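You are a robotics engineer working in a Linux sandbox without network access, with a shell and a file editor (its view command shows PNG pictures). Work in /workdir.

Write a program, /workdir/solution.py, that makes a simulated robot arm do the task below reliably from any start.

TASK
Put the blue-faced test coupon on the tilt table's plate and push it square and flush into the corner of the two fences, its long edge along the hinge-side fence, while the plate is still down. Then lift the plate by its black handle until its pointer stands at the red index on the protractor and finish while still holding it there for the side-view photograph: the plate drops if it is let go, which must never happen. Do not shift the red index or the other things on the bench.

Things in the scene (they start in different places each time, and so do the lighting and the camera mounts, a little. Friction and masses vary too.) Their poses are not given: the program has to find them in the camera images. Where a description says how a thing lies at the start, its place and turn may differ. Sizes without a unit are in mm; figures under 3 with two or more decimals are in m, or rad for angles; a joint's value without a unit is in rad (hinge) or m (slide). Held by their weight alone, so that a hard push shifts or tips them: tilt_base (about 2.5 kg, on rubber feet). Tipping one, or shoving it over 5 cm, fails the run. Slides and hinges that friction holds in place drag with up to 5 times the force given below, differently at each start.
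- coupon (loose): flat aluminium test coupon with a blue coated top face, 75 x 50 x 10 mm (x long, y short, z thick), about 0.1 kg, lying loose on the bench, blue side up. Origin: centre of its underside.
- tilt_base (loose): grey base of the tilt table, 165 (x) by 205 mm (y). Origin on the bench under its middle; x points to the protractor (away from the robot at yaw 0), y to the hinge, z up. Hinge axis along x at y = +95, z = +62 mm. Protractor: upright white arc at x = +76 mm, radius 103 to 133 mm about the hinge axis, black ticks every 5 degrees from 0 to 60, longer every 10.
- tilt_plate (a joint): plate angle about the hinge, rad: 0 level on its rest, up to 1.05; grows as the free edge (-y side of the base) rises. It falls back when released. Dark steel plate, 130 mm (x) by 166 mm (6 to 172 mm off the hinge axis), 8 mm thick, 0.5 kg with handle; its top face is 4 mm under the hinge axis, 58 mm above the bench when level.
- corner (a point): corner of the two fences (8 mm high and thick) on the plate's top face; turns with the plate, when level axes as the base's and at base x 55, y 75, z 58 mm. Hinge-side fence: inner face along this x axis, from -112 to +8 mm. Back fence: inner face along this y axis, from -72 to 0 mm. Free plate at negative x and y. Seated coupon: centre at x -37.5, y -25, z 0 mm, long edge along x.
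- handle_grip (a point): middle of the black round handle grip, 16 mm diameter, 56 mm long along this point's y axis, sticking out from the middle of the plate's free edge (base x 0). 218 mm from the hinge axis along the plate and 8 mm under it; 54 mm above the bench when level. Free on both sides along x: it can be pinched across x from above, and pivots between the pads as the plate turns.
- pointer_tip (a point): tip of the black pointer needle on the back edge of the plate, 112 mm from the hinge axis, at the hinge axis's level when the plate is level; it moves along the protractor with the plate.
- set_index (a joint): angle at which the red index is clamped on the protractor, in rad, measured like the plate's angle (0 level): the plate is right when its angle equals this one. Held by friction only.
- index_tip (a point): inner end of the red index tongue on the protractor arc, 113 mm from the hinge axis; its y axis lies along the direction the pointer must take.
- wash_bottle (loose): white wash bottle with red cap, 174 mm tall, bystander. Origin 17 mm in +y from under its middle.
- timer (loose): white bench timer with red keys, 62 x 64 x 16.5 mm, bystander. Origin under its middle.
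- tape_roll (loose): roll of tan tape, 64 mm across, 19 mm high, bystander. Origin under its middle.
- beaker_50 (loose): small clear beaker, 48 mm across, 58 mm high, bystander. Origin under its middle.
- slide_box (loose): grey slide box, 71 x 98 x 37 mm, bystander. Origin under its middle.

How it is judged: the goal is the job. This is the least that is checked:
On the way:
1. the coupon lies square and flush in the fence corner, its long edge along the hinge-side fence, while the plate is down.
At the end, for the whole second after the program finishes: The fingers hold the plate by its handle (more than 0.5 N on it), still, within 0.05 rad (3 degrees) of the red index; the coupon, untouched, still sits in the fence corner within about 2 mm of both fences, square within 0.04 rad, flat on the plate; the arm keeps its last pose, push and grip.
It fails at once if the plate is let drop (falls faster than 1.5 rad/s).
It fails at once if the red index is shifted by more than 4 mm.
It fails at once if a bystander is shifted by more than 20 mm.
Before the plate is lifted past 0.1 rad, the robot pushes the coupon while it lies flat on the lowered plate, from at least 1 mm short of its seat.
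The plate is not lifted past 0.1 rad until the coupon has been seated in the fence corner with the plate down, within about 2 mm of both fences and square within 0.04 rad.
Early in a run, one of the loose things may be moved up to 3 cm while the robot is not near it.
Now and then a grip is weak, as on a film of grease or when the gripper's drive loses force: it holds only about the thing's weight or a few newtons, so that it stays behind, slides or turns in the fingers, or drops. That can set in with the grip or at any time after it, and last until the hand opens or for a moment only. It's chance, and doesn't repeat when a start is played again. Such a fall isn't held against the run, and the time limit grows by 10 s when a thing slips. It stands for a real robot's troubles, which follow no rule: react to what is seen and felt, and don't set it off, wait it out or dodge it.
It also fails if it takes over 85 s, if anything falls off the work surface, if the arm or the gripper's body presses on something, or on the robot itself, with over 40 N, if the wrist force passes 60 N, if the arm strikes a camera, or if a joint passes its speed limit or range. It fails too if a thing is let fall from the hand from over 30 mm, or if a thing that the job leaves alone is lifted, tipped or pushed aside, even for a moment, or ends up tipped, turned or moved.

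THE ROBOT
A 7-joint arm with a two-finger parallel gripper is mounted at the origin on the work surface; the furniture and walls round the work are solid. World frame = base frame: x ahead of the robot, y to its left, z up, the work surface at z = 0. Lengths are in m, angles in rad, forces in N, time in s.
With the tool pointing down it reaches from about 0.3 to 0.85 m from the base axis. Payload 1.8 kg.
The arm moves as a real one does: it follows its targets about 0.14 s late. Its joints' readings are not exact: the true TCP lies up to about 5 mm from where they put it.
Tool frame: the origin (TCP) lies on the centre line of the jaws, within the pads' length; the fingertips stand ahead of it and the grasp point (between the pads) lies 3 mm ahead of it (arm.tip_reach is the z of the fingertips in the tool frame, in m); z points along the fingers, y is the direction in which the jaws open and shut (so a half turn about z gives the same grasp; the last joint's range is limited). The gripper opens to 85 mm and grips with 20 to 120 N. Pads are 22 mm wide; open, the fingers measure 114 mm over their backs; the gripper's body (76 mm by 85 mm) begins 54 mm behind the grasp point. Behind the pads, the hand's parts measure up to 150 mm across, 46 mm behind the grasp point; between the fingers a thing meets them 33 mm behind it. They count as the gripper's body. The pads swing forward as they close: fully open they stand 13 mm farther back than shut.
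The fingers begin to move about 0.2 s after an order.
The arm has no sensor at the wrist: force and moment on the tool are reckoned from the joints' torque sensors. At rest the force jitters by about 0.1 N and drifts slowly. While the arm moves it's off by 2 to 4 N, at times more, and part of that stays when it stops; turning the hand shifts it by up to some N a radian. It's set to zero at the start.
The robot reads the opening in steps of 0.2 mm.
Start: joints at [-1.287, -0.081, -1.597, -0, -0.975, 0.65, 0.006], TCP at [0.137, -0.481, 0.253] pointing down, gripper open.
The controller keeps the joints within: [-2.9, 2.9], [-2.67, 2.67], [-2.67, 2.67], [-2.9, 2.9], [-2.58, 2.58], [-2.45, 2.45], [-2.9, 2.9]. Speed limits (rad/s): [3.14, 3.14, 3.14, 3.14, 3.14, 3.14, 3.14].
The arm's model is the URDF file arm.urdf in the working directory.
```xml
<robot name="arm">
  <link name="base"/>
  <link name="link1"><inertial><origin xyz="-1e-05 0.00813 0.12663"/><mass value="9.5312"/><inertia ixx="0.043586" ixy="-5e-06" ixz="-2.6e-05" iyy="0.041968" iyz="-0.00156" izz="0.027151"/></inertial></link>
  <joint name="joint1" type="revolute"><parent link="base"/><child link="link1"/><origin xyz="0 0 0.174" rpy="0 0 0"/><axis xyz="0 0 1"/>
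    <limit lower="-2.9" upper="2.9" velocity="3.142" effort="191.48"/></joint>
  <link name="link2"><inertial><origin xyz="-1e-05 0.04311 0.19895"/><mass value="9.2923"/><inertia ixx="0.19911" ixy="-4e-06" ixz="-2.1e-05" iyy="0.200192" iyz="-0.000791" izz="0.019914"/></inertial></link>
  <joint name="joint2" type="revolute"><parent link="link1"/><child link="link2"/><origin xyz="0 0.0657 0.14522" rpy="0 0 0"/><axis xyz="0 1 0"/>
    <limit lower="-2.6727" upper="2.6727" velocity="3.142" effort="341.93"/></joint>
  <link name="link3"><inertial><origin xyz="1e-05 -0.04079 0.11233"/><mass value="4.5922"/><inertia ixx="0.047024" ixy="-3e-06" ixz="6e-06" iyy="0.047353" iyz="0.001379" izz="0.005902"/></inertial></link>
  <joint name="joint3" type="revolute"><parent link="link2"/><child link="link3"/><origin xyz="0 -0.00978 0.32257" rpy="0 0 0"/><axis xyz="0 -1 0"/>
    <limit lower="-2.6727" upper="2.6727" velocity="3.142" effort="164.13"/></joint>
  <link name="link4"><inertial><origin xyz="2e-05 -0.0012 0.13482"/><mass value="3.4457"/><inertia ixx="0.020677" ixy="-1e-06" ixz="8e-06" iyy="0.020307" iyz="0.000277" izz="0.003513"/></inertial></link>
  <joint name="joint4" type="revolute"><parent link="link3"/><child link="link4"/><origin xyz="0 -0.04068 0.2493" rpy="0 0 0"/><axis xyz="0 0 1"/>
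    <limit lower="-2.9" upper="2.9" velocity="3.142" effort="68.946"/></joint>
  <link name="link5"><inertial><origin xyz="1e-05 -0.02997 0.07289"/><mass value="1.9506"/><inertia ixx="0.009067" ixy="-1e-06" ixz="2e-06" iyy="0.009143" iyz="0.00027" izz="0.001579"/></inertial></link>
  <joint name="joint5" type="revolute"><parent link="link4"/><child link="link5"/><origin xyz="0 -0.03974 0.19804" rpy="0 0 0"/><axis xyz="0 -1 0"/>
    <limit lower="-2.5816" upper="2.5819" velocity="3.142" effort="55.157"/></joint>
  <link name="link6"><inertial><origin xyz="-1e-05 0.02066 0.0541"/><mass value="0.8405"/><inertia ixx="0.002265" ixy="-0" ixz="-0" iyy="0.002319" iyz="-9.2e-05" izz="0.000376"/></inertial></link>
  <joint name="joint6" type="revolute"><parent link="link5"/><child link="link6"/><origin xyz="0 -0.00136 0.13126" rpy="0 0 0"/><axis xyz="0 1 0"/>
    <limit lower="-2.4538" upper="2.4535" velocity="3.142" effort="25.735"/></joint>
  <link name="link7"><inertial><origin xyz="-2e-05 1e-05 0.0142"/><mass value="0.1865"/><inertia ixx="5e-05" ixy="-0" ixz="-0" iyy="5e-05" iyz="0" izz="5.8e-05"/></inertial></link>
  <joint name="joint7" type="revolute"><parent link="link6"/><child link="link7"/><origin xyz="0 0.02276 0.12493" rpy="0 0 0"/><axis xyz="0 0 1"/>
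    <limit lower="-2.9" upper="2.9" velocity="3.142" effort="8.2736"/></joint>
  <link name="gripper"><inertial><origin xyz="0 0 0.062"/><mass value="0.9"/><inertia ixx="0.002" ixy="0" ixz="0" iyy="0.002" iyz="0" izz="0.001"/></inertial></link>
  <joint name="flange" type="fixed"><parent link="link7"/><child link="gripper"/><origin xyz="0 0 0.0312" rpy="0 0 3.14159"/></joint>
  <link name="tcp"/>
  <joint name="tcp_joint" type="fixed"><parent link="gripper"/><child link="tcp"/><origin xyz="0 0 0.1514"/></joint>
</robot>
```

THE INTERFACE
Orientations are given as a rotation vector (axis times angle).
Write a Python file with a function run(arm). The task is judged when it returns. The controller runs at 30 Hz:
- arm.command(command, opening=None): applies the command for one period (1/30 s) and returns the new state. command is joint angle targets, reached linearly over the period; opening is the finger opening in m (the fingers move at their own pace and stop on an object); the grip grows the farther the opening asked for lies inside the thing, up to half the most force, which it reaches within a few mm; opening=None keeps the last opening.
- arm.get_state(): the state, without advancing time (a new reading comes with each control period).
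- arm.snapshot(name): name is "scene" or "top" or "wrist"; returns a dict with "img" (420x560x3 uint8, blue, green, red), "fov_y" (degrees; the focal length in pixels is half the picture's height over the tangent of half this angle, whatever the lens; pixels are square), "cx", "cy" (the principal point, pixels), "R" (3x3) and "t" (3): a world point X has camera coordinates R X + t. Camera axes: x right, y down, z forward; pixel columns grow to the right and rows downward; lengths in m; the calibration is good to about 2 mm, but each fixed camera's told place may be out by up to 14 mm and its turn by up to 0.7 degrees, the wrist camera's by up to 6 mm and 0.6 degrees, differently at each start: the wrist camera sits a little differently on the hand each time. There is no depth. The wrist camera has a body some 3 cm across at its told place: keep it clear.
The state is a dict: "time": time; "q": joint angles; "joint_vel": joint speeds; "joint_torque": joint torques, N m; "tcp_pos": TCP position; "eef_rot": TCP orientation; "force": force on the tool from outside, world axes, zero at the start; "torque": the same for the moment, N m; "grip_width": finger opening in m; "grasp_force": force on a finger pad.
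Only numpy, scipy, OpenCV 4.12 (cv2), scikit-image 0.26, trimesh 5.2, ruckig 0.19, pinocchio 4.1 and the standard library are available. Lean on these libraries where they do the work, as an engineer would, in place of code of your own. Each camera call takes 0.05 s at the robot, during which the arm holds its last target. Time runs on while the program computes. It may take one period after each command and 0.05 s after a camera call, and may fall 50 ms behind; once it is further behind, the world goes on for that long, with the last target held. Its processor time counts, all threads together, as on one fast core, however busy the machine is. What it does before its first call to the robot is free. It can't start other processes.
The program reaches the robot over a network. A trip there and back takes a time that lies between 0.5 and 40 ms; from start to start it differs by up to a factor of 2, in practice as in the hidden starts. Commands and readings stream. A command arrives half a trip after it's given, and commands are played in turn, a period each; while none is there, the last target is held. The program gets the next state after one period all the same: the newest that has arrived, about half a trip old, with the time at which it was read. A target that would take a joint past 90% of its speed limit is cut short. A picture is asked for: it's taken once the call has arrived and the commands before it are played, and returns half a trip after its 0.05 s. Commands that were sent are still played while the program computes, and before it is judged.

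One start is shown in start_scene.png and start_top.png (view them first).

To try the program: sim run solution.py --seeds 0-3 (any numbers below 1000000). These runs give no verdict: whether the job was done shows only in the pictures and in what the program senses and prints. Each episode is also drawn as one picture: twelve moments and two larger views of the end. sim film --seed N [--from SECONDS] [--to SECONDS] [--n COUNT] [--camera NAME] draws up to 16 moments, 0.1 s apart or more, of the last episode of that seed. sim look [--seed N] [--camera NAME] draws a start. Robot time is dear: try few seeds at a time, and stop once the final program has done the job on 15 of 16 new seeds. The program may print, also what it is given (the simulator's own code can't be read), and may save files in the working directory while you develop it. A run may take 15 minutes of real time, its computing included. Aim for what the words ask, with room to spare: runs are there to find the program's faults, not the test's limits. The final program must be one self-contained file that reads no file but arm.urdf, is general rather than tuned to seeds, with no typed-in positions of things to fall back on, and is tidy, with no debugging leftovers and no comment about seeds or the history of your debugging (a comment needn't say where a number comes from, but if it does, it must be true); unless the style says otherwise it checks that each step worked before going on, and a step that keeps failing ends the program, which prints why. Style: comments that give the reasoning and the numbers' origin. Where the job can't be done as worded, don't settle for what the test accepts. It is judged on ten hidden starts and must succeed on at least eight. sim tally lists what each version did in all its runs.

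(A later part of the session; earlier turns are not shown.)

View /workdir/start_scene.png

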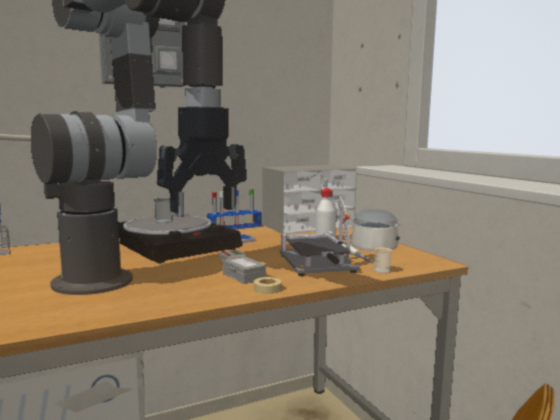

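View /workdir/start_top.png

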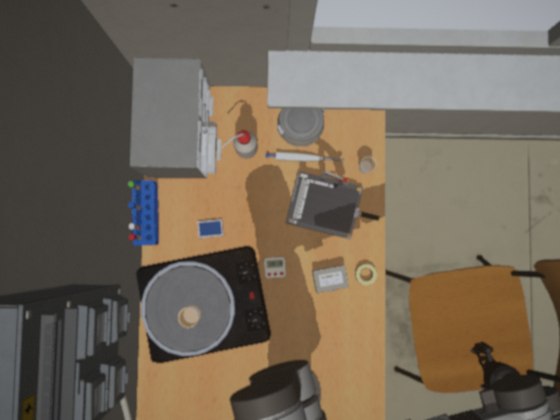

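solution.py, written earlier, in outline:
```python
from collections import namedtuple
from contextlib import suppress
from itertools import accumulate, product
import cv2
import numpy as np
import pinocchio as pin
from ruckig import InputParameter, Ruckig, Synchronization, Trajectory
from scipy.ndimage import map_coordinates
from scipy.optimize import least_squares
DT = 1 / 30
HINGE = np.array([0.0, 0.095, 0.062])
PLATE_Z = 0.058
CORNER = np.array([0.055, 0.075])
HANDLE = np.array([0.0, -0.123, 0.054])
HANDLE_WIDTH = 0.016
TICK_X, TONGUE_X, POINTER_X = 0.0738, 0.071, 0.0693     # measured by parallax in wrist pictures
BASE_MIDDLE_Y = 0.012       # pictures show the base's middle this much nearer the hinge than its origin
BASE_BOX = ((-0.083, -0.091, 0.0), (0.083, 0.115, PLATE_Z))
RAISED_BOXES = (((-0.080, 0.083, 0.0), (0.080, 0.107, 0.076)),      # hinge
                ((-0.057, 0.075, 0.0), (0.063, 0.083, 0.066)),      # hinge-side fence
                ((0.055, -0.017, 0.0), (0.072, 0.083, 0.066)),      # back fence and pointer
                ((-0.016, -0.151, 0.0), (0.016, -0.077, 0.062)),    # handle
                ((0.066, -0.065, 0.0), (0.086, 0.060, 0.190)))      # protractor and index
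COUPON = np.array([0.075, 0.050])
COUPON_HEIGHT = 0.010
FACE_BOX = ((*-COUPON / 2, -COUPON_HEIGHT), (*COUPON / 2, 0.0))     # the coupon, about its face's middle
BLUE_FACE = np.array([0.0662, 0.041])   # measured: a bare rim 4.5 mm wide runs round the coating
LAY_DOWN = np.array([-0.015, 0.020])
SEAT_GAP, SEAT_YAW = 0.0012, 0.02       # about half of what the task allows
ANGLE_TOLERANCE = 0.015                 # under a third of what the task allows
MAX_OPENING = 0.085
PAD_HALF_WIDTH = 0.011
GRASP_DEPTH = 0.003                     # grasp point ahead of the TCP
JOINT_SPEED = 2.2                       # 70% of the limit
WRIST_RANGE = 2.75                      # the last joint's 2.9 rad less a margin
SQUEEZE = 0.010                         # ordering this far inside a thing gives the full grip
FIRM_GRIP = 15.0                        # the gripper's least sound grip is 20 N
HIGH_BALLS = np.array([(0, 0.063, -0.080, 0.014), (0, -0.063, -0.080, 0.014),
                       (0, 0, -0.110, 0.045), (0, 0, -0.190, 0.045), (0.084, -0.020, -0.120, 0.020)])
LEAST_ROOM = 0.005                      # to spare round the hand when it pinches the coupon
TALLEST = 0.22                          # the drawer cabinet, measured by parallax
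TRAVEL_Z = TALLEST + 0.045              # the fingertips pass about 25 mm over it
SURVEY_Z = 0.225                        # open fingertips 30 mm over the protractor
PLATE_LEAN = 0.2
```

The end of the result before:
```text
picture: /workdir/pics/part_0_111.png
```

```bash
cd /workdir; python - <<'E'
import sys; sys.path.insert(0,'.')
from solution import *
import pickle
d=pickle.load(open('dev/p0.pkl','rb'))
a=cv2.resize(d['scene']['img'][0:140,60:240],None,fx=5,fy=5,interpolation=cv2.INTER_CUBIC); b=cv2.resize(cv2.convertScaleAbs(d['top']['img'][280:420,0:180],alpha=2),None,fx=5,fy=5,interpolation=cv2.INTER_CUBIC)
cv2.imwrite('m.png',np.hstack([a,b]))
E
```

View /workdir/m.png

View /workdir/pics/part_0_111.png

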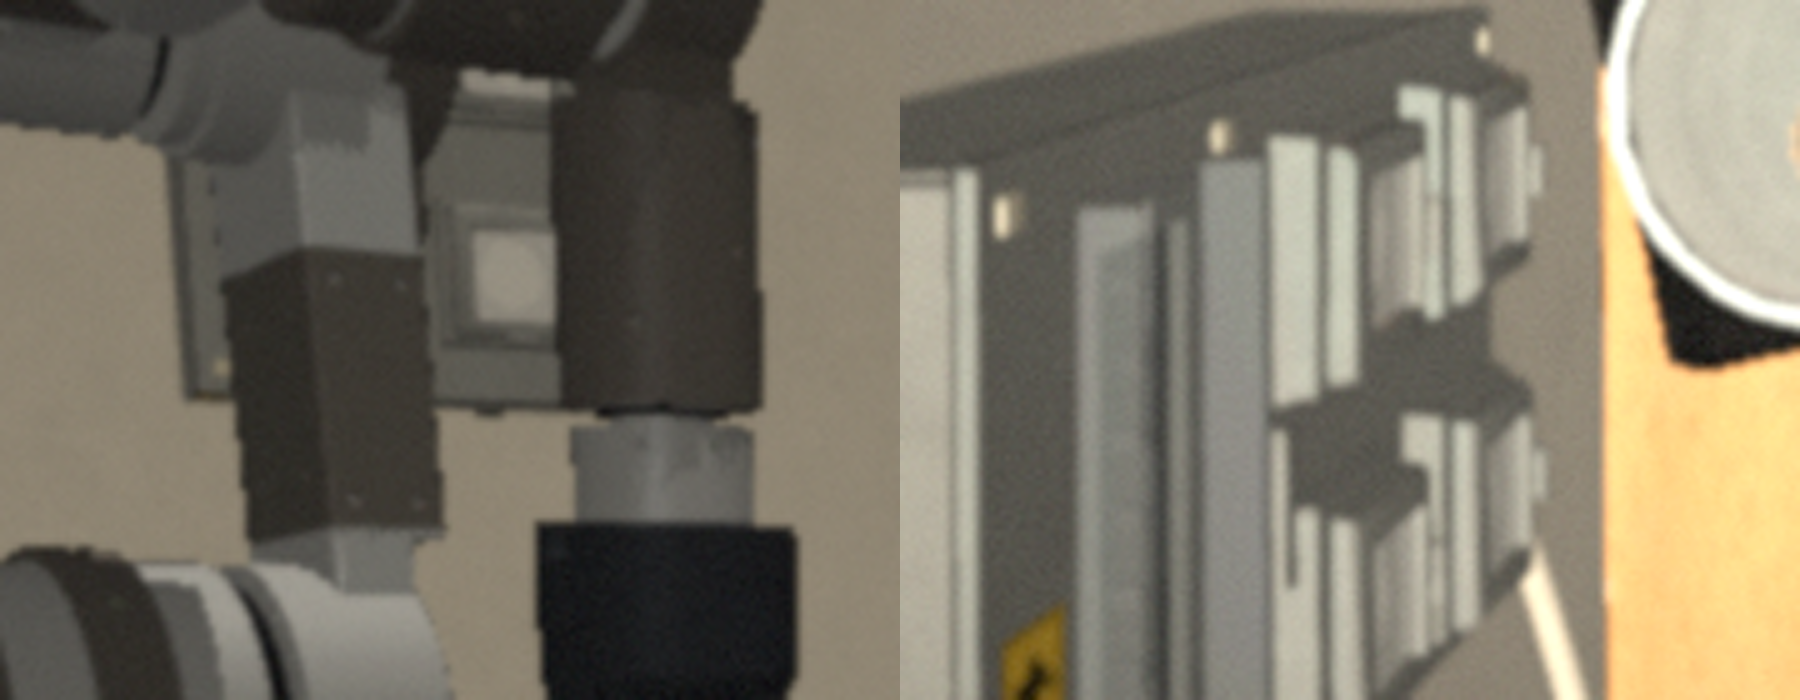

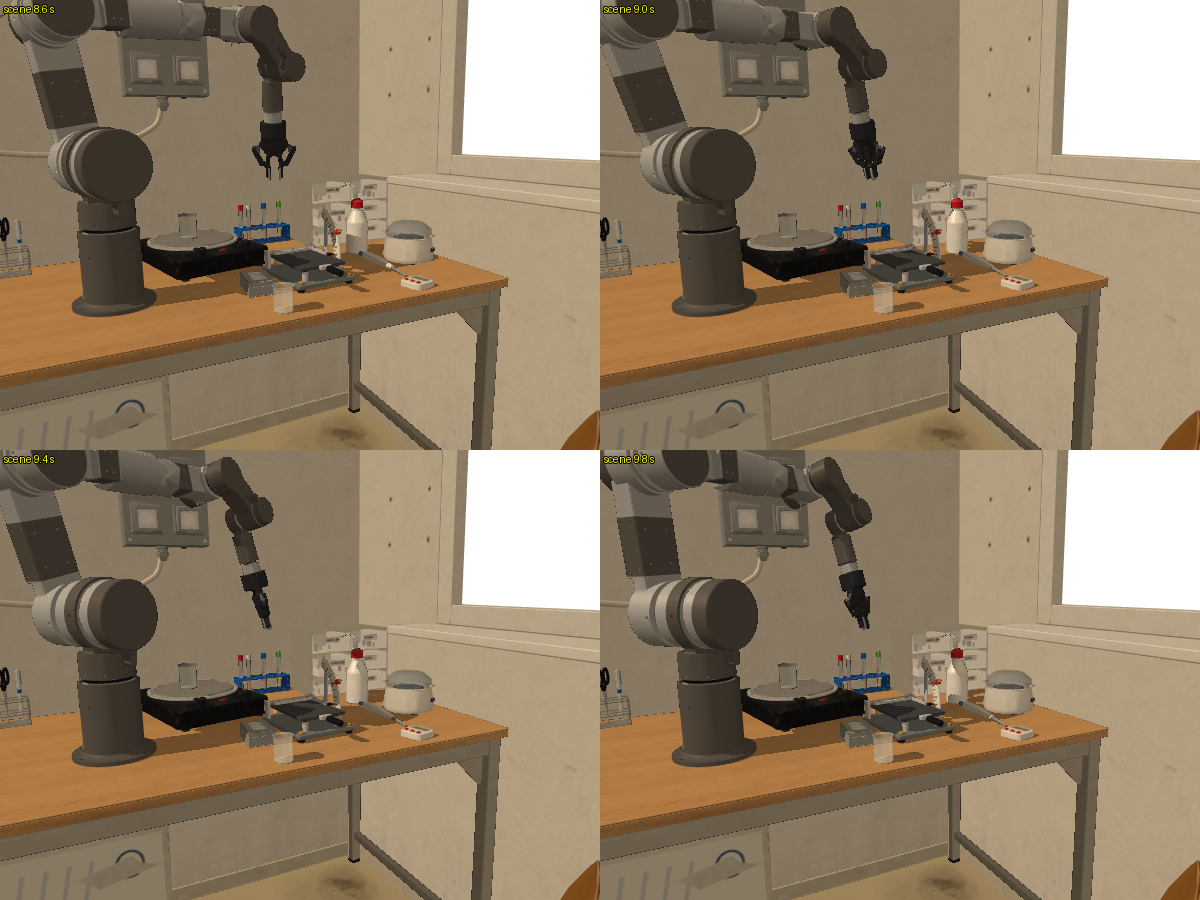

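```bash
cd /workdir && cat -n solution.py | sed -n 1,620p
```

```bash
cd /workdir && cat -n solution.py | sed -n 620,1200p
```

View /workdir/start_scene.png

View /workdir/start_top.png

```text
     1	"""Seat a test coupon in the fence corner of a tilt table, then hold the plate at the red index.
     2	
     3	1. The top camera finds the table and the coupon roughly.
     4	2. Three wrist views of the table calibrate the wrist camera's mount and give the index angle.
     5	3. The coupon is pinched (slid clear of the clutter first, if need be), laid on the plate short of
     6	   the fences and pushed home, fence by fence.
     7	4. The handle is pinched and swung about the hinge; the wrist camera checks the plate's angle.
     8	After a slip or another failed step the job is taken up again from a fresh look at the coupon.
     9	
    10	Sideways positions come from fitting edge models to wrist pictures. Heights come from touch,
    11	because the joint readings can be 5 mm out and the coupon is only 10 mm thick.
    12	Units are m, rad, N and s. Sizes are the task's own unless a comment says otherwise.
    13	"""
    14	from collections import namedtuple
    15	from contextlib import suppress
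    16	from itertools import accumulate, product
    17	
    18	import cv2
    19	import numpy as np
    20	import pinocchio as pin
    21	from ruckig import InputParameter, Ruckig, Synchronization, Trajectory
    22	from scipy.ndimage import map_coordinates
    23	from scipy.optimize import least_squares
    24	
    25	cv2.setNumThreads(1)        # all threads' time is charged, so more of them gain nothing
    26	
    27	DT = 1 / 30
    28	
    29	# The tilt table, in the frame of its base.
    30	HINGE = np.array([0.0, 0.095, 0.062])
    31	PLATE_Z = 0.058
    32	CORNER = np.array([0.055, 0.075])
    33	HANDLE = np.array([0.0, -0.123, 0.054])
    34	HANDLE_WIDTH = 0.016
    35	TICK_X, TONGUE_X, POINTER_X = 0.0738, 0.071, 0.0693     # measured by parallax in wrist pictures
    36	BASE_MIDDLE_Y = 0.012       # pictures show the base's middle this much nearer the hinge than its origin
    37	# Boxes (low corner, high corner) that the hand must keep out of. The hinge bearings, the index
    38	# clamp and the top of the arc are rounded up from wrist pictures.
    39	BASE_BOX = ((-0.083, -0.091, 0.0), (0.083, 0.115, PLATE_Z))
    40	RAISED_BOXES = (((-0.080, 0.083, 0.0), (0.080, 0.107, 0.076)),      # hinge
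    41	                ((-0.057, 0.075, 0.0), (0.063, 0.083, 0.066)),      # hinge-side fence
    42	                ((0.055, -0.017, 0.0), (0.072, 0.083, 0.066)),      # back fence and pointer
    43	                ((-0.016, -0.151, 0.0), (0.016, -0.077, 0.062)),    # handle
    44	                ((0.066, -0.065, 0.0), (0.086, 0.060, 0.190)))      # protractor and index
    45	
    46	COUPON = np.array([0.075, 0.050])
    47	COUPON_HEIGHT = 0.010
    48	FACE_BOX = ((*-COUPON / 2, -COUPON_HEIGHT), (*COUPON / 2, 0.0))     # the coupon, about its face's middle
    49	BLUE_FACE = np.array([0.0662, 0.041])   # measured: a bare rim 4.5 mm wide runs round the coating
    50	# Where the coupon is laid down: wholly on the plate, with room for an opened finger before the
    51	# hinge-side fence and for the hand's 75 mm half width before the protractor.
    52	LAY_DOWN = np.array([-0.015, 0.020])
    53	SEAT_GAP, SEAT_YAW = 0.0012, 0.02       # about half of what the task allows
    54	ANGLE_TOLERANCE = 0.015                 # under a third of what the task allows
    55	
    56	# The hand.
    57	MAX_OPENING = 0.085
    58	PAD_HALF_WIDTH = 0.011
    59	GRASP_DEPTH = 0.003                     # grasp point ahead of the TCP
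    60	JOINT_SPEED = 2.2                       # 70% of the limit
    61	WRIST_RANGE = 2.75                      # the last joint's 2.9 rad less a margin
    62	SQUEEZE = 0.010                         # ordering this far inside a thing gives the full grip
    63	FIRM_GRIP = 15.0                        # the gripper's least sound grip is 20 N
    64	# Balls (x, y, z, radius) in the TCP frame round the fingers' upper links, the body, the wrist
    65	# (its size estimated) and, at its told place, the camera.
    66	HIGH_BALLS = np.array([(0, 0.063, -0.080, 0.014), (0, -0.063, -0.080, 0.014),
    67	                       (0, 0, -0.110, 0.045), (0, 0, -0.190, 0.045), (0.084, -0.020, -0.120, 0.020)])
    68	LEAST_ROOM = 0.005                      # to spare round the hand when it pinches the coupon
    69	TALLEST = 0.22                          # the drawer cabinet, measured by parallax
    70	TRAVEL_Z = TALLEST + 0.045              # the fingertips pass about 25 mm over it
    71	SURVEY_Z = 0.225                        # open fingertips 30 mm over the protractor
    72	# With the jaws across the table's y the camera hangs over the protractor; leaning the hand back
    73	# by this much takes it 30 mm inward and 15 mm up.
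    74	PLATE_LEAN = 0.2
    75	# Leaning this far from the plate's normal keeps the pointer and the coupon's edge in view during
    76	# the lift, and leaves the hand about upright at the end.
    77	HANDLE_LEAN = 0.7
    78	# Above the 2 to 4 N force error, and far below the table's weight of 30 N.
    79	TOUCH_FORCE = 5.0
    80	CRASH_FORCE = 28.0                      # more than a touch leaves behind, less than the 40 N allowed
    81	YIELD_RATE = 0.0006                     # m/s per N; at about 5 N/mm it settles in twice the arm's lag
    82	CREEP_SPEED = 0.012                     # the arm's 0.14 s lag is then under 2 mm
    83	
    84	
    85	class StepFailed(Exception):
    86	    """A step did not work, but the job can be taken up again after a fresh look."""
    87	
    88	
    89	class JobFailed(Exception):
    90	    """The job cannot go on."""
    91	
    92	
    93	# ------------------------------------------------------------------------------------ geometry
    94	
    95	def rigid(shift=(0, 0, 0), turn=(0, 0, 0)):
    96	    """4x4 transform from a translation and a rotation vector."""
    97	    matrix = np.eye(4)
    98	    matrix[:3, :3] = pin.exp3(np.asarray(turn, float))
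    99	    matrix[:3, 3] = shift
   100	    return matrix
   101	
   102	
   103	def planar(x, y, yaw, z=0.0):
   104	    return rigid((x, y, z), (0, 0, yaw))
   105	
   106	
   107	def apply(matrix, points):
   108	    return np.asarray(points) @ matrix[:3, :3].T + matrix[:3, 3]
   109	
   110	
   111	def yaw_of(matrix):
   112	    return np.arctan2(matrix[1, 0], matrix[0, 0])
   113	
   114	
   115	def wrap(angle, period=2 * np.pi):
   116	    return (angle + period / 2) % period - period / 2
   117	
   118	
   119	def tilted(angle):
   120	    """Moves points of the level plate to where they are with the plate at this angle."""
   121	    return rigid(HINGE, (-angle, 0, 0)) @ rigid(-HINGE)
   122	
   123	
   124	def on_arc(x, radius, angle):
   125	    """Points at a radius and plate angle about the hinge axis."""
   126	    x, radius, angle = np.broadcast_arrays(x, radius, angle)
   127	    return np.stack([x, HINGE[1] - radius * np.cos(angle), HINGE[2] + radius * np.sin(angle)], -1)
   128	
   129	
   130	def hand_frame(pose):
   131	    """TCP frame of a hand pose (x, y, z, yaw, lean).
   132	
   133	    Yaw is the bearing of the camera's side of the hand. Lean is a turn about the jaws' axis,
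   134	    away from pointing down, that swings the fingertips toward that side.
   135	    """
   136	    return planar(pose[0], pose[1], pose[3], pose[2]) @ rigid(turn=(0, -pose[4], 0)) \
   137	        @ np.diag([1.0, -1.0, -1.0, 1.0])
   138	
   139	
   140	def shifted(pose, shift):
   141	    return pose + np.r_[shift, 0, 0]
   142	
   143	
   144	def at_height(pose, z):
   145	    return np.r_[pose[:2], z, pose[3:]]
   146	
   147	
   148	def box_distance(points, box):
   149	    return np.linalg.norm(points - np.clip(points, *box), axis=-1)
   150	
   151	
   152	def box_corners(matrix, box, margin):
   153	    """Corners of a box that is widened by a margin and placed by `matrix`."""
   154	    return apply(matrix, list(product(*np.add(box, np.outer([-margin, margin], [1, 1, 0])).T)))
   155	
   156	
   157	def over_plate(point):
   158	    """Whether a point in the table's frame is above the plate or its hinge."""
   159	    return abs(point[0]) < 0.075 and -0.085 < point[1] < 0.105
   160	
   161	
   162	def finger_balls(opening):
   163	    """Balls (x, y, z, radius) in the TCP frame round the parts of the hand that come low.
   164	
   165	    They are the fingertips, the knuckles (150 mm across when fully open) and the body's rim.
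   166	    """
   167	    side = opening / 2
   168	    return np.array([(sx * x, sy * y, z, radius) for sx in (-1, 1) for sy in (-1, 1) for x, y, z, radius in (
   169	        (0.006, side + 0.004, 0.008, 0.006), (0.007, side + 0.025, -0.042, 0.008), (0.028, 0.015, -0.061, 0.010))])
   170	
   171	
   172	# -------------------------------------------------------------------------------------- vision
   173	
   174	# Sample points on an object's edges, their tangents, and the direction of the brighter side.
   175	# A zero direction marks a thin dark line, whose middle is sought.
   176	Edges = namedtuple("Edges", "points tangents bright")
   177	
   178	
   179	def edge(start, end, count, bright=(0, 0, 0)):
   180	    """Samples of a straight edge whose ends are given in mm."""
   181	    points = np.linspace(start, end, count) / 1000
   182	    tangent = (points[-1] - points[0]) / np.linalg.norm(points[-1] - points[0])
   183	    return Edges(points, np.tile(tangent, (count, 1)), np.tile(np.array(bright, float), (count, 1)))
   184	
   185	
   186	def join(*parts):
   187	    return Edges(*(np.vstack(field) for field in zip(*parts)))
   188	
   189	
   190	def plate_edges(eye):
   191	    """Edges that turn with the plate, as seen from the point eye.
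   192	
   193	    The light comes from above, so the contrast is at the rims of top faces: bright fences, dark
   194	    plate. Where one of the plate's dark sides faces the eye, its outline is that side's lower
   195	    edge; the round handle's outline depends on the viewpoint too.
   196	    """
   197	    near, far, free = np.where([eye[0] < -0.065, eye[0] > 0.065, eye[1] < -0.077], 50, 58)
   198	    sight = (eye - HANDLE) * [1, 0, 1]
   199	    sine = HANDLE_WIDTH / 2 / np.linalg.norm(sight)
   200	    sight /= np.linalg.norm(sight)
   201	    across = np.sqrt(1 - sine ** 2) * np.cross([0, 1, 0], sight)
   202	    handle = [edge(8 * out + [0, -100, 54], 8 * out + [0, -143, 54], 8, out)
   203	              for out in (sine * sight + across, sine * sight - across)]
   204	    return join(edge((-52, 75, 66), (50, 75, 66), 18, (0, 1, 0)),
   205	                edge((55, 8, 66), (55, 70, 66), 12, (1, 0, 0)),
   206	                edge((63, 8, 66), (63, 70, 66), 8, (-1, 0, 0)),
   207	                edge((-65, -70, near), (-65, 65, near), 16, (-1, 0, 0)),
   208	                edge((65, -70, far), (65, -45, far), 4, (1, 0, 0)),
   209	                edge((-58, -77, free), (-20, -77, free), 6, (0, -1, 0)),
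   210	                edge((20, -77, free), (58, -77, free), 6, (0, -1, 0)),
   211	                edge((57, 3, 66), (61, 3, 66), 2, (0, 1, 0)),
   212	                # The bright block that carries the handle (measured).
   213	                edge((-14.7, -80, 58.5), (-14.7, -86, 58.5), 3, (1, 0, 0)),
   214	                edge((14.7, -80, 58.5), (14.7, -86, 58.5), 3, (-1, 0, 0)),
   215	                edge((-11, -77.7, 58.5), (11, -77.7, 58.5), 5, (0, -1, 0)),
   216	                edge((-11, -89.2, 58.5), (11, -89.2, 58.5), 4, (0, 1, 0)),
   217	                *handle)
   218	
   219	
   220	# The ticks begin at a radius of 105 mm and run to 114 mm, the long ones to 121 mm (measured).
   221	TICKS = join(*(edge(1000 * on_arc(TICK_X, 0.108, np.radians(degrees)),
   222	                    1000 * on_arc(TICK_X, 0.111 if degrees % 10 else 0.118, np.radians(degrees)), 2)
   223	               for degrees in range(0, 61, 5)))
   224	POINTER = edge(1000 * on_arc(POINTER_X, 0.105, 0.0), 1000 * on_arc(POINTER_X, 0.110, 0.0), 4)
   225	
   226	
   227	def face_edges():
   228	    """Outline of the coupon's blue face about its middle; the inside is the bluer side."""
   229	    x, y = 500 * BLUE_FACE
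   230	    return join(*(edge((3 - x, s * y, 0), (x - 3, s * y, 0), 14, (0, -s, 0)) for s in (-1, 1)),
   231	                *(edge((s * x, 3 - y, 0), (s * x, y - 3, 0), 10, (-s, 0, 0)) for s in (-1, 1)))
   232	
   233	
   234	class View:
   235	    """One picture. `camera` takes world points to camera coordinates."""
   236	
   237	    def __init__(self, shot, correction=np.eye(4)):
   238	        self.image = shot["img"]
   239	        focal = self.image.shape[0] / 2 / np.tan(np.radians(shot["fov_y"]) / 2)
   240	        self.lens = np.array([[focal, 0, shot["cx"]], [0, focal, shot["cy"]], [0, 0, 1]])
   241	        self.told = np.vstack([np.c_[shot["R"], shot["t"]], [0, 0, 0, 1]])
   242	        self.camera = correction @ self.told
   243	        blue, green, red = cv2.split(self.image.astype(np.float32))
   244	        value = np.maximum(np.maximum(blue, green), red)
   245	        self.grey = 100 * np.log(value + 20)        # steps in per cent, the same in light and shadow
   246	        self.blueness = np.maximum(blue - red, 0)
   247	        self.redness = red + blue - 2 * green       # about zero on greys, haze and the orange bench
   248	        hsv = cv2.cvtColor(self.image, cv2.COLOR_BGR2HSV)
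   249	        # Measured saturations: the bluish plate up to 30, the coupon down to 60 under lens flare.
   250	        self.blue = cv2.inRange(hsv, (95, 45, 0), (135, 255, 255)) & cv2.inRange(self.blueness, 12, 255)
   251	        # Flare also tints black things orange, but leaves them darker than the bench in shadow.
   252	        self.bench = cv2.inRange(hsv, (6, 75, 0), (35, 255, 255))
   253	        light = cv2.mean(value, self.bench)[0]
   254	        self.bench[value < 0.33 * light] = 0
   255	        # The hand's upper parts pass over the black hot plate and the blue rack; taller things are pale.
   256	        self.low = self.bench | self.blue | cv2.inRange(value, 0, 0.4 * light)
   257	
   258	    def project(self, matrix, points):
   259	        pixels = apply(matrix, points) @ self.lens.T
   260	        return pixels[..., :2] / pixels[..., 2:]
   261	
   262	    def plane_to_pixels(self, matrix, z):
   263	        """Homography from the plane at height z of the frame that `matrix` places."""
   264	        return self.lens @ np.c_[matrix[:3, :2], apply(matrix, (0, 0, z))]
   265	
   266	    def edge_pixels(self, matrix, edges):
   267	        """Where the edge samples should appear: pixels, tangents, normals to the bright side."""
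   268	        pixels = self.project(matrix, edges.points)
   269	        along = self.project(matrix, edges.points + 1e-3 * edges.tangents) - pixels
   270	        along /= np.linalg.norm(along, axis=1, keepdims=True)
   271	        normals = along[:, ::-1] * [1, -1]
   272	        to_bright = self.project(matrix, edges.points + 1e-3 * edges.bright) - pixels
   273	        normals[(to_bright * normals).sum(1) < 0] *= -1
< truncated lines 274-365 >
...ce(-0.006, 0.006, 9), np.linspace(-0.006, 0.006, 5), np.linspace(-0.03, 0.03, 7))):
   366	        edges = plate_edges(np.linalg.inv(view.camera @ table)[:3, 3])
   367	        table = table @ search_pose(view, view.camera @ table, edges, *grid)
   368	    # The ticks repeat every few pixels, so they join in only once the plate has fixed the pose.
   369	    for ticks, windows in (((), (3,)), ((TICKS,), (2, 2))):
   370	        start = view.camera @ table
   371	        parts = [(edges, lambda x: start @ rigid(x[:3], x[3:]))
   372	                 for edges in (visible_plate_edges(view, start), *ticks)]
   373	        values, hits = fit_edges(view, view.grey, parts, [0.004] * 3 + [0.005, 0.005, 0.02], windows)
   374	        table = table @ rigid(values[:3], values[3:])
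   375	    return table if hits[0] >= 45 else None
   376	
   377	
   378	def fit_raised_plate(view, table, expected):
   379	    """The plate's camera-frame pose and angle while its handle is held; None if it is not seen.
   380	
   381	    The angle rests on the arm's told pose, so it is good to about 0.01 rad.
   382	    """
   383	    start = view.camera @ table
   384	    edges = plate_edges(np.linalg.inv(start @ tilted(expected))[:3, 3])
   385	    # The handle may have slid down the pads, and the told pose may be a few mm out sideways.
   386	    angles = expected + np.arange(-0.15, 0.03, 0.006)
   387	    sideways = np.linspace(-0.005, 0.005, 9)
   388	    shifts = np.stack(np.meshgrid(sideways, sideways, [0.0]), -1).reshape(-1, 3)
   389	    scores = edge_scores(view, start @ tilted(expected), edges,
   390	                         (apply(tilted(angle - expected), edges.points + shifts[:, None]) for angle in angles))
   391	    turn, shift = np.unravel_index(scores.argmax(), scores.shape)
   392	    # Small turns are taken about the handle, which is the best known point.
   393	    guess = start @ tilted(angles[turn]) @ rigid(shifts[shift] + HANDLE)
   394	
   395	    def place(x):
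   396	        return guess @ rigid(x[:3], x[3:]) @ rigid(-HANDLE)
   397	
   398	    parts = [(join(visible_plate_edges(view, place(np.zeros(6))), POINTER), place)]
   399	    values, hits = fit_edges(view, view.grey, parts, [0.003] * 3 + [0.01] * 3, (3, 2, 2))
   400	    if hits[0] < 25:
   401	        return None
   402	    arm = apply(np.linalg.inv(start) @ place(values), HANDLE) - HINGE
   403	    level = HANDLE - HINGE
   404	    return place(values), np.arctan2(arm[2], -arm[1]) - np.arctan2(level[2], -level[1])
   405	
   406	
   407	def read_index(view, matrix):
   408	    """Angle of the red tongue above the level of the base or plate that `matrix` places, or None."""
   409	    angles = np.arange(-0.3, 1.1, 0.002)
   410	    pixels = view.project(matrix, on_arc(TONGUE_X, np.linspace(0.116, 0.125, 10)[:, None], angles))
   411	    red = np.nan_to_num(sample(view.redness, pixels)).mean(0)
   412	    red -= np.median(red)
   413	    if red.max() < 15:      # the tongue gives about 40 in dim, hazy pictures
   414	        return None
   415	    weight = (red - 0.3 * red.max()).clip(0) * (abs(angles - angles[red.argmax()]) < 0.06)
   416	    return np.average(angles, weights=weight)
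   417	
   418	
   419	def blue_rectangle(view, frame, z):
   420	    """Pose of the blue patch most like the coupon's face at height z of `frame`, or None.
   421	
   422	    The blue tube rack and the pipette's button are told from it by their size.
   423	    """
   424	    to_plane = np.linalg.inv(view.plane_to_pixels(view.camera @ frame, z))
   425	    best, least = None, 0.025
   426	    for outline in cv2.findContours(view.blue, cv2.RETR_EXTERNAL, cv2.CHAIN_APPROX_SIMPLE)[0]:
   427	        corners = cv2.perspectiveTransform(outline.astype(np.float32), to_plane)
   428	        centre, size, degrees = cv2.minAreaRect(corners)
   429	        misfit = abs(np.sort(size)[::-1] - BLUE_FACE).sum()
   430	        if misfit < least and cv2.contourArea(corners) > 0.7 * size[0] * size[1]:
   431	            yaw = np.radians(degrees + 90 * (size[0] < size[1]))
   432	            best, least = planar(*centre, wrap(yaw, np.pi), z), misfit
   433	    return best
   434	
   435	
   436	def fit_coupon(view, table):
   437	    """The coupon's face in the table's frame, and whether it lies flat; None if it is not seen."""
   438	    for support in (PLATE_Z, 0.0):
   439	        face = blue_rectangle(view, table, support + COUPON_HEIGHT)
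   440	        if face is not None and (support > 0) == over_plate(face[:3, 3]):
   441	            start = view.camera @ table @ face
   442	            parts = [(face_edges(), lambda x: start @ planar(*x))]
   443	            values, hits = fit_edges(view, view.blueness, parts, [0.01, 0.01, 0.2], (6, 3, 3))
   444	            return face @ planar(*values), hits[0] >= 36        # three quarters of the outline
   445	    return None
   446	
   447	
   448	def still_seated(view, plate):
   449	    """Whether the part of the coupon in view lies at its seat on the plate that `plate` places."""
   450	    seat = plate @ planar(*(CORNER - COUPON / 2), 0, PLATE_Z + COUPON_HEIGHT)
   451	    edges = face_edges()
   452	    in_view = (view.project(seat, edges.points)[:, 1] > 6).sum()
   453	    values, hits = fit_edges(view, view.blueness, [(edges, lambda x: seat @ planar(*x))], [0.01, 0.01, 0.1], (6, 3))
   454	    return hits[0] >= in_view / 2 and abs(values[:2]).max() < 0.002
   455	
   456	
   457	def table_from_above(view):
   458	    """Rough pose of the table: a bench-free rectangle with a handle and bench all round it."""
   459	    cell, half = 0.004, 44
   460	    grid = np.array([[cell, 0, 0.1], [0, cell, -0.7], [0, 0, 1]])       # covers the arm's reach
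   461	    bench = cv2.warpPerspective(view.bench, view.plane_to_pixels(view.camera, 0.04) @ grid, (220, 350),
   462	                                flags=cv2.INTER_LINEAR | cv2.WARP_INVERSE_MAP).astype(np.float32) / 255
   463	    cells = np.mgrid[-half:half + 1, -half:half + 1, :1].T[0] * cell
   464	    found = []
   465	    for yaw in np.arange(-np.pi, np.pi, 0.07):
   466	        x, y, _ = np.moveaxis(apply(planar(0, 0, -yaw), cells), -1, 0)
   467	        handle = (abs(x) < 0.008) & (y < -0.095) & (y > -0.150)
   468	        y = y - BASE_MIDDLE_Y
   469	        base = (abs(x) < 0.080) & (abs(y) < 0.100)
   470	        ring = (abs(x) < 0.105) & (abs(y) < 0.125) & ((abs(x) > 0.087) | (abs(y) > 0.107)) & ~handle
   471	        template = ring / ring.sum() - base / base.sum() - 0.2 * handle / handle.sum()
   472	        _, score, _, place = cv2.minMaxLoc(cv2.matchTemplate(bench, template.astype(np.float32), cv2.TM_CCORR))
   473	        found.append((score, *(grid @ [place[0] + half, place[1] + half, 1])[:2], yaw))
   474	    score, *pose = max(found)
   475	    return planar(*pose) if score > 0.4 else None       # a clean match scores about 0.9
   476	
   477	
   478	class ClutterMap:
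   479	    """Whatever a picture shows outside the mask `free`, leaving out the given convex bodies."""
   480	
   481	    def __init__(self, view, free, left_out):
   482	        free = free.copy()
   483	        for corners in left_out:
   484	            outline = np.rint(view.project(view.camera, corners)).astype(np.int32)
   485	            cv2.fillConvexPoly(free, cv2.convexHull(outline), 255)
   486	        self.view = view
   487	        self.pixels_to_clutter = cv2.distanceTransform(cv2.medianBlur(free, 5), cv2.DIST_L2, 5)
   488	
   489	    def distance(self, points):
   490	        """From points to the nearest line of sight that ends on clutter; NaN if out of view."""
   491	        view = self.view
   492	        metres_per_pixel = apply(view.camera, points)[..., 2] / view.lens[0, 0]
   493	        return sample(self.pixels_to_clutter, view.project(view.camera, points)) * metres_per_pixel
   494	
   495	
   496	def calibrate(views, tables):
   497	    """Hand-eye calibration from views at different hand yaws and the table pose fitted in each.
   498	
   499	    Returns the correction to the told camera pose, the table's pose, and the largest sideways
   500	    disagreement left, which is large if the table moved between the views.
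   501	    """
   502	    marks = np.array([[*CORNER, PLATE_Z], [-0.065, 0.075, PLATE_Z], HANDLE, on_arc(TICK_X, 0.113, 0.5)])
   503	    seen = [apply(view.camera @ table, marks) for view, table in zip(views, tables)]
   504	    start = planar(*tables[-1][:2, 3], yaw_of(tables[-1]))
   505	    # The mount is told to within 6 mm and 0.6 degrees; the table stands flat on the bench.
   506	    spread = np.array([0.004] * 3 + [0.006] * 3 + [0.1, 0.1, 0.003, 0.005, 0.005, 1.0])
   507	
   508	    def poses(x):
   509	        return rigid(x[:3], x[3:6]), start @ rigid(x[6:9], x[9:])
   510	
   511	    def misses(x):
   512	        correction, table = poses(x)
   513	        return np.array([apply(correction @ view.told @ table, marks) for view in views]) - seen
   514	
   515	    values = least_squares(lambda x: np.r_[(misses(x) / [0.001, 0.001, 0.002]).ravel(), x / spread],
   516	                           np.zeros(12), x_scale=spread).x
   517	    return *poses(values), np.linalg.norm(misses(values).mean(1)[:, :2], axis=1).max()
   518	
   519	
   520	# -------------------------------------------------------------------------------------- motion
   521	
   522	def profile(start, goal, speed, acceleration, stretch=1.0):
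   523	    """Jerk-limited straight path from rest to rest, one point per control period."""
   524	    plan, path = InputParameter(len(start)), Trajectory(len(start))
   525	    plan.current_position, plan.target_position = list(start), list(goal)
   526	    plan.max_velocity, plan.max_acceleration = speed, acceleration
   527	    plan.max_jerk = [8 * limit for limit in acceleration]
   528	    plan.synchronization = Synchronization.Phase
   529	    Ruckig(len(start)).calculate(plan, path)
   530	    step = DT / stretch
   531	    return [np.array(path.at_time(min(time, path.duration))[0])
   532	            for time in np.arange(step, path.duration + step, step)]
   533	
   534	
   535	class Robot:
   536	    """The arm, commanded in hand poses (see hand_frame)."""
   537	
   538	    def __init__(self, arm):
   539	        self.arm = arm
   540	        self.model = pin.buildModelFromUrdf("arm.urdf")
   541	        self.data = self.model.createData()
   542	        self.tcp = self.model.getFrameId("tcp")
   543	        self.state = arm.get_state()
   544	        self.joints = np.array(self.state["q"])
   545	        self.wrist_bend = self.joints[5]
   546	        frame = self.forward(self.joints)
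   547	        self.pose = np.r_[frame[:3, 3], yaw_of(frame), 0.0]
   548	        self.opening = MAX_OPENING
   549	
   550	    def forward(self, joints):
   551	        pin.framesForwardKinematics(self.model, self.data, joints)
   552	        return self.data.oMf[self.tcp].homogeneous.copy()
   553	
   554	    def inverse(self, pose, near):
   555	        """Joints for a pose, near the given ones.
   556	
   557	        The spare freedom holds the sixth joint at its starting bend, and bends it further, which
   558	        adds reach, once the elbow is within 1.3 rad of straight.
   559	        """
   560	        goal, joints = hand_frame(pose), near.copy()
   561	        for _ in range(20):
   562	            frame = self.forward(joints)
   563	            stretch = max(joints[2] + 1.3, 0.0)
   564	            error = np.r_[goal[:3, 3] - frame[:3, 3], pin.log3(goal[:3, :3] @ frame[:3, :3].T),
   565	                          self.wrist_bend + 3 * stretch ** 2 - joints[5]]
   566	            if abs(error).max() < 1e-5:
   567	                break
   568	            jacobian = pin.computeFrameJacobian(self.model, self.data, joints, self.tcp, pin.LOCAL_WORLD_ALIGNED)
   569	            jacobian = np.vstack([jacobian, [0, 0, -6 * stretch, 0, 0, 1, 0]])
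   570	            joints += np.linalg.solve(jacobian.T @ jacobian + 1e-6 * np.eye(7), jacobian.T @ error)
   571	        if abs(error).max() > 1e-3 or (abs(joints) > self.model.upperPositionLimit - 0.02).any():
   572	            raise JobFailed("a pose is out of the arm's reach")
   573	        return joints
   574	
   575	    def tip_depth(self, opening, lean):
   576	        """How far the lowest corner of the pads lies under the TCP."""
   577	        # The pads swing on an arc, 13 mm back when fully open; the power law follows that arc.
   578	        reach = self.arm.tip_reach - 0.013 * (opening / MAX_OPENING) ** 2.5
   579	        return reach * np.cos(lean) + PAD_HALF_WIDTH * abs(np.sin(lean))
   580	
   581	    def step(self, pose):
   582	        self.joints = self.inverse(pose, self.joints)
   583	        self.pose = np.array(pose)
   584	        self.state = self.arm.command(self.joints, self.opening)
   585	
   586	    def wait(self, seconds):
   587	        for _ in range(round(seconds / DT)):
   588	            self.step(self.pose)
   589	
   590	    def set_opening(self, opening, ramp=DT):
   591	        """Order the fingers, gradually over `ramp` seconds, and wait until they have stopped."""
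   592	        for self.opening in np.linspace(self.opening, opening, round(ramp / DT) + 1)[1:]:
   593	            self.step(self.pose)
   594	        self.wait(0.35)         # they start 0.2 s after the order
   595	        for _ in range(12):
   596	            before = self.state["grip_width"]
   597	            self.wait(0.1)
   598	            if abs(self.state["grip_width"] - before) < 0.0003:
   599	                break
   600	
   601	    def holds(self, width):
   602	        return abs(self.state["grip_width"] - width) < 0.004
   603	
   604	    def check_grip(self, width, what):
   605	        if not self.holds(width) or self.state["grasp_force"] < FIRM_GRIP:
   606	            raise StepFailed(f"no firm grip on {what} ({1000 * self.state['grip_width']:.0f} mm, "
   607	                             f"{self.state['grasp_force']:.0f} N)")
   608	
   609	    def move(self, goal, speed=0.4, check=None):
   610	        """Straight move, slowed if a joint would be too fast; `check` is called every period."""
   611	        limits = [speed] * 3 + [1.8, 1.0], [min(1.2, 4 * speed)] * 3 + [5.0, 3.0]
   612	        path = profile(self.pose, goal, *limits)
   613	        joints = np.array(list(accumulate(path, lambda near, pose: self.inverse(pose, near), initial=self.joints)))
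   614	        excess = abs(np.diff(joints, axis=0)).max(initial=0) / DT / JOINT_SPEED
   615	        for pose in profile(self.pose, goal, *limits, stretch=max(excess, 1)):
   616	            self.step(pose)
   617	            if np.linalg.norm(self.state["force"]) > CRASH_FORCE:
   618	                for back in np.linspace(pose, np.r_[self.state["tcp_pos"], pose[3:]], 5)[1:]:
   619	                    self.step(back)
   620	                raise StepFailed("the hand ran into something")
```

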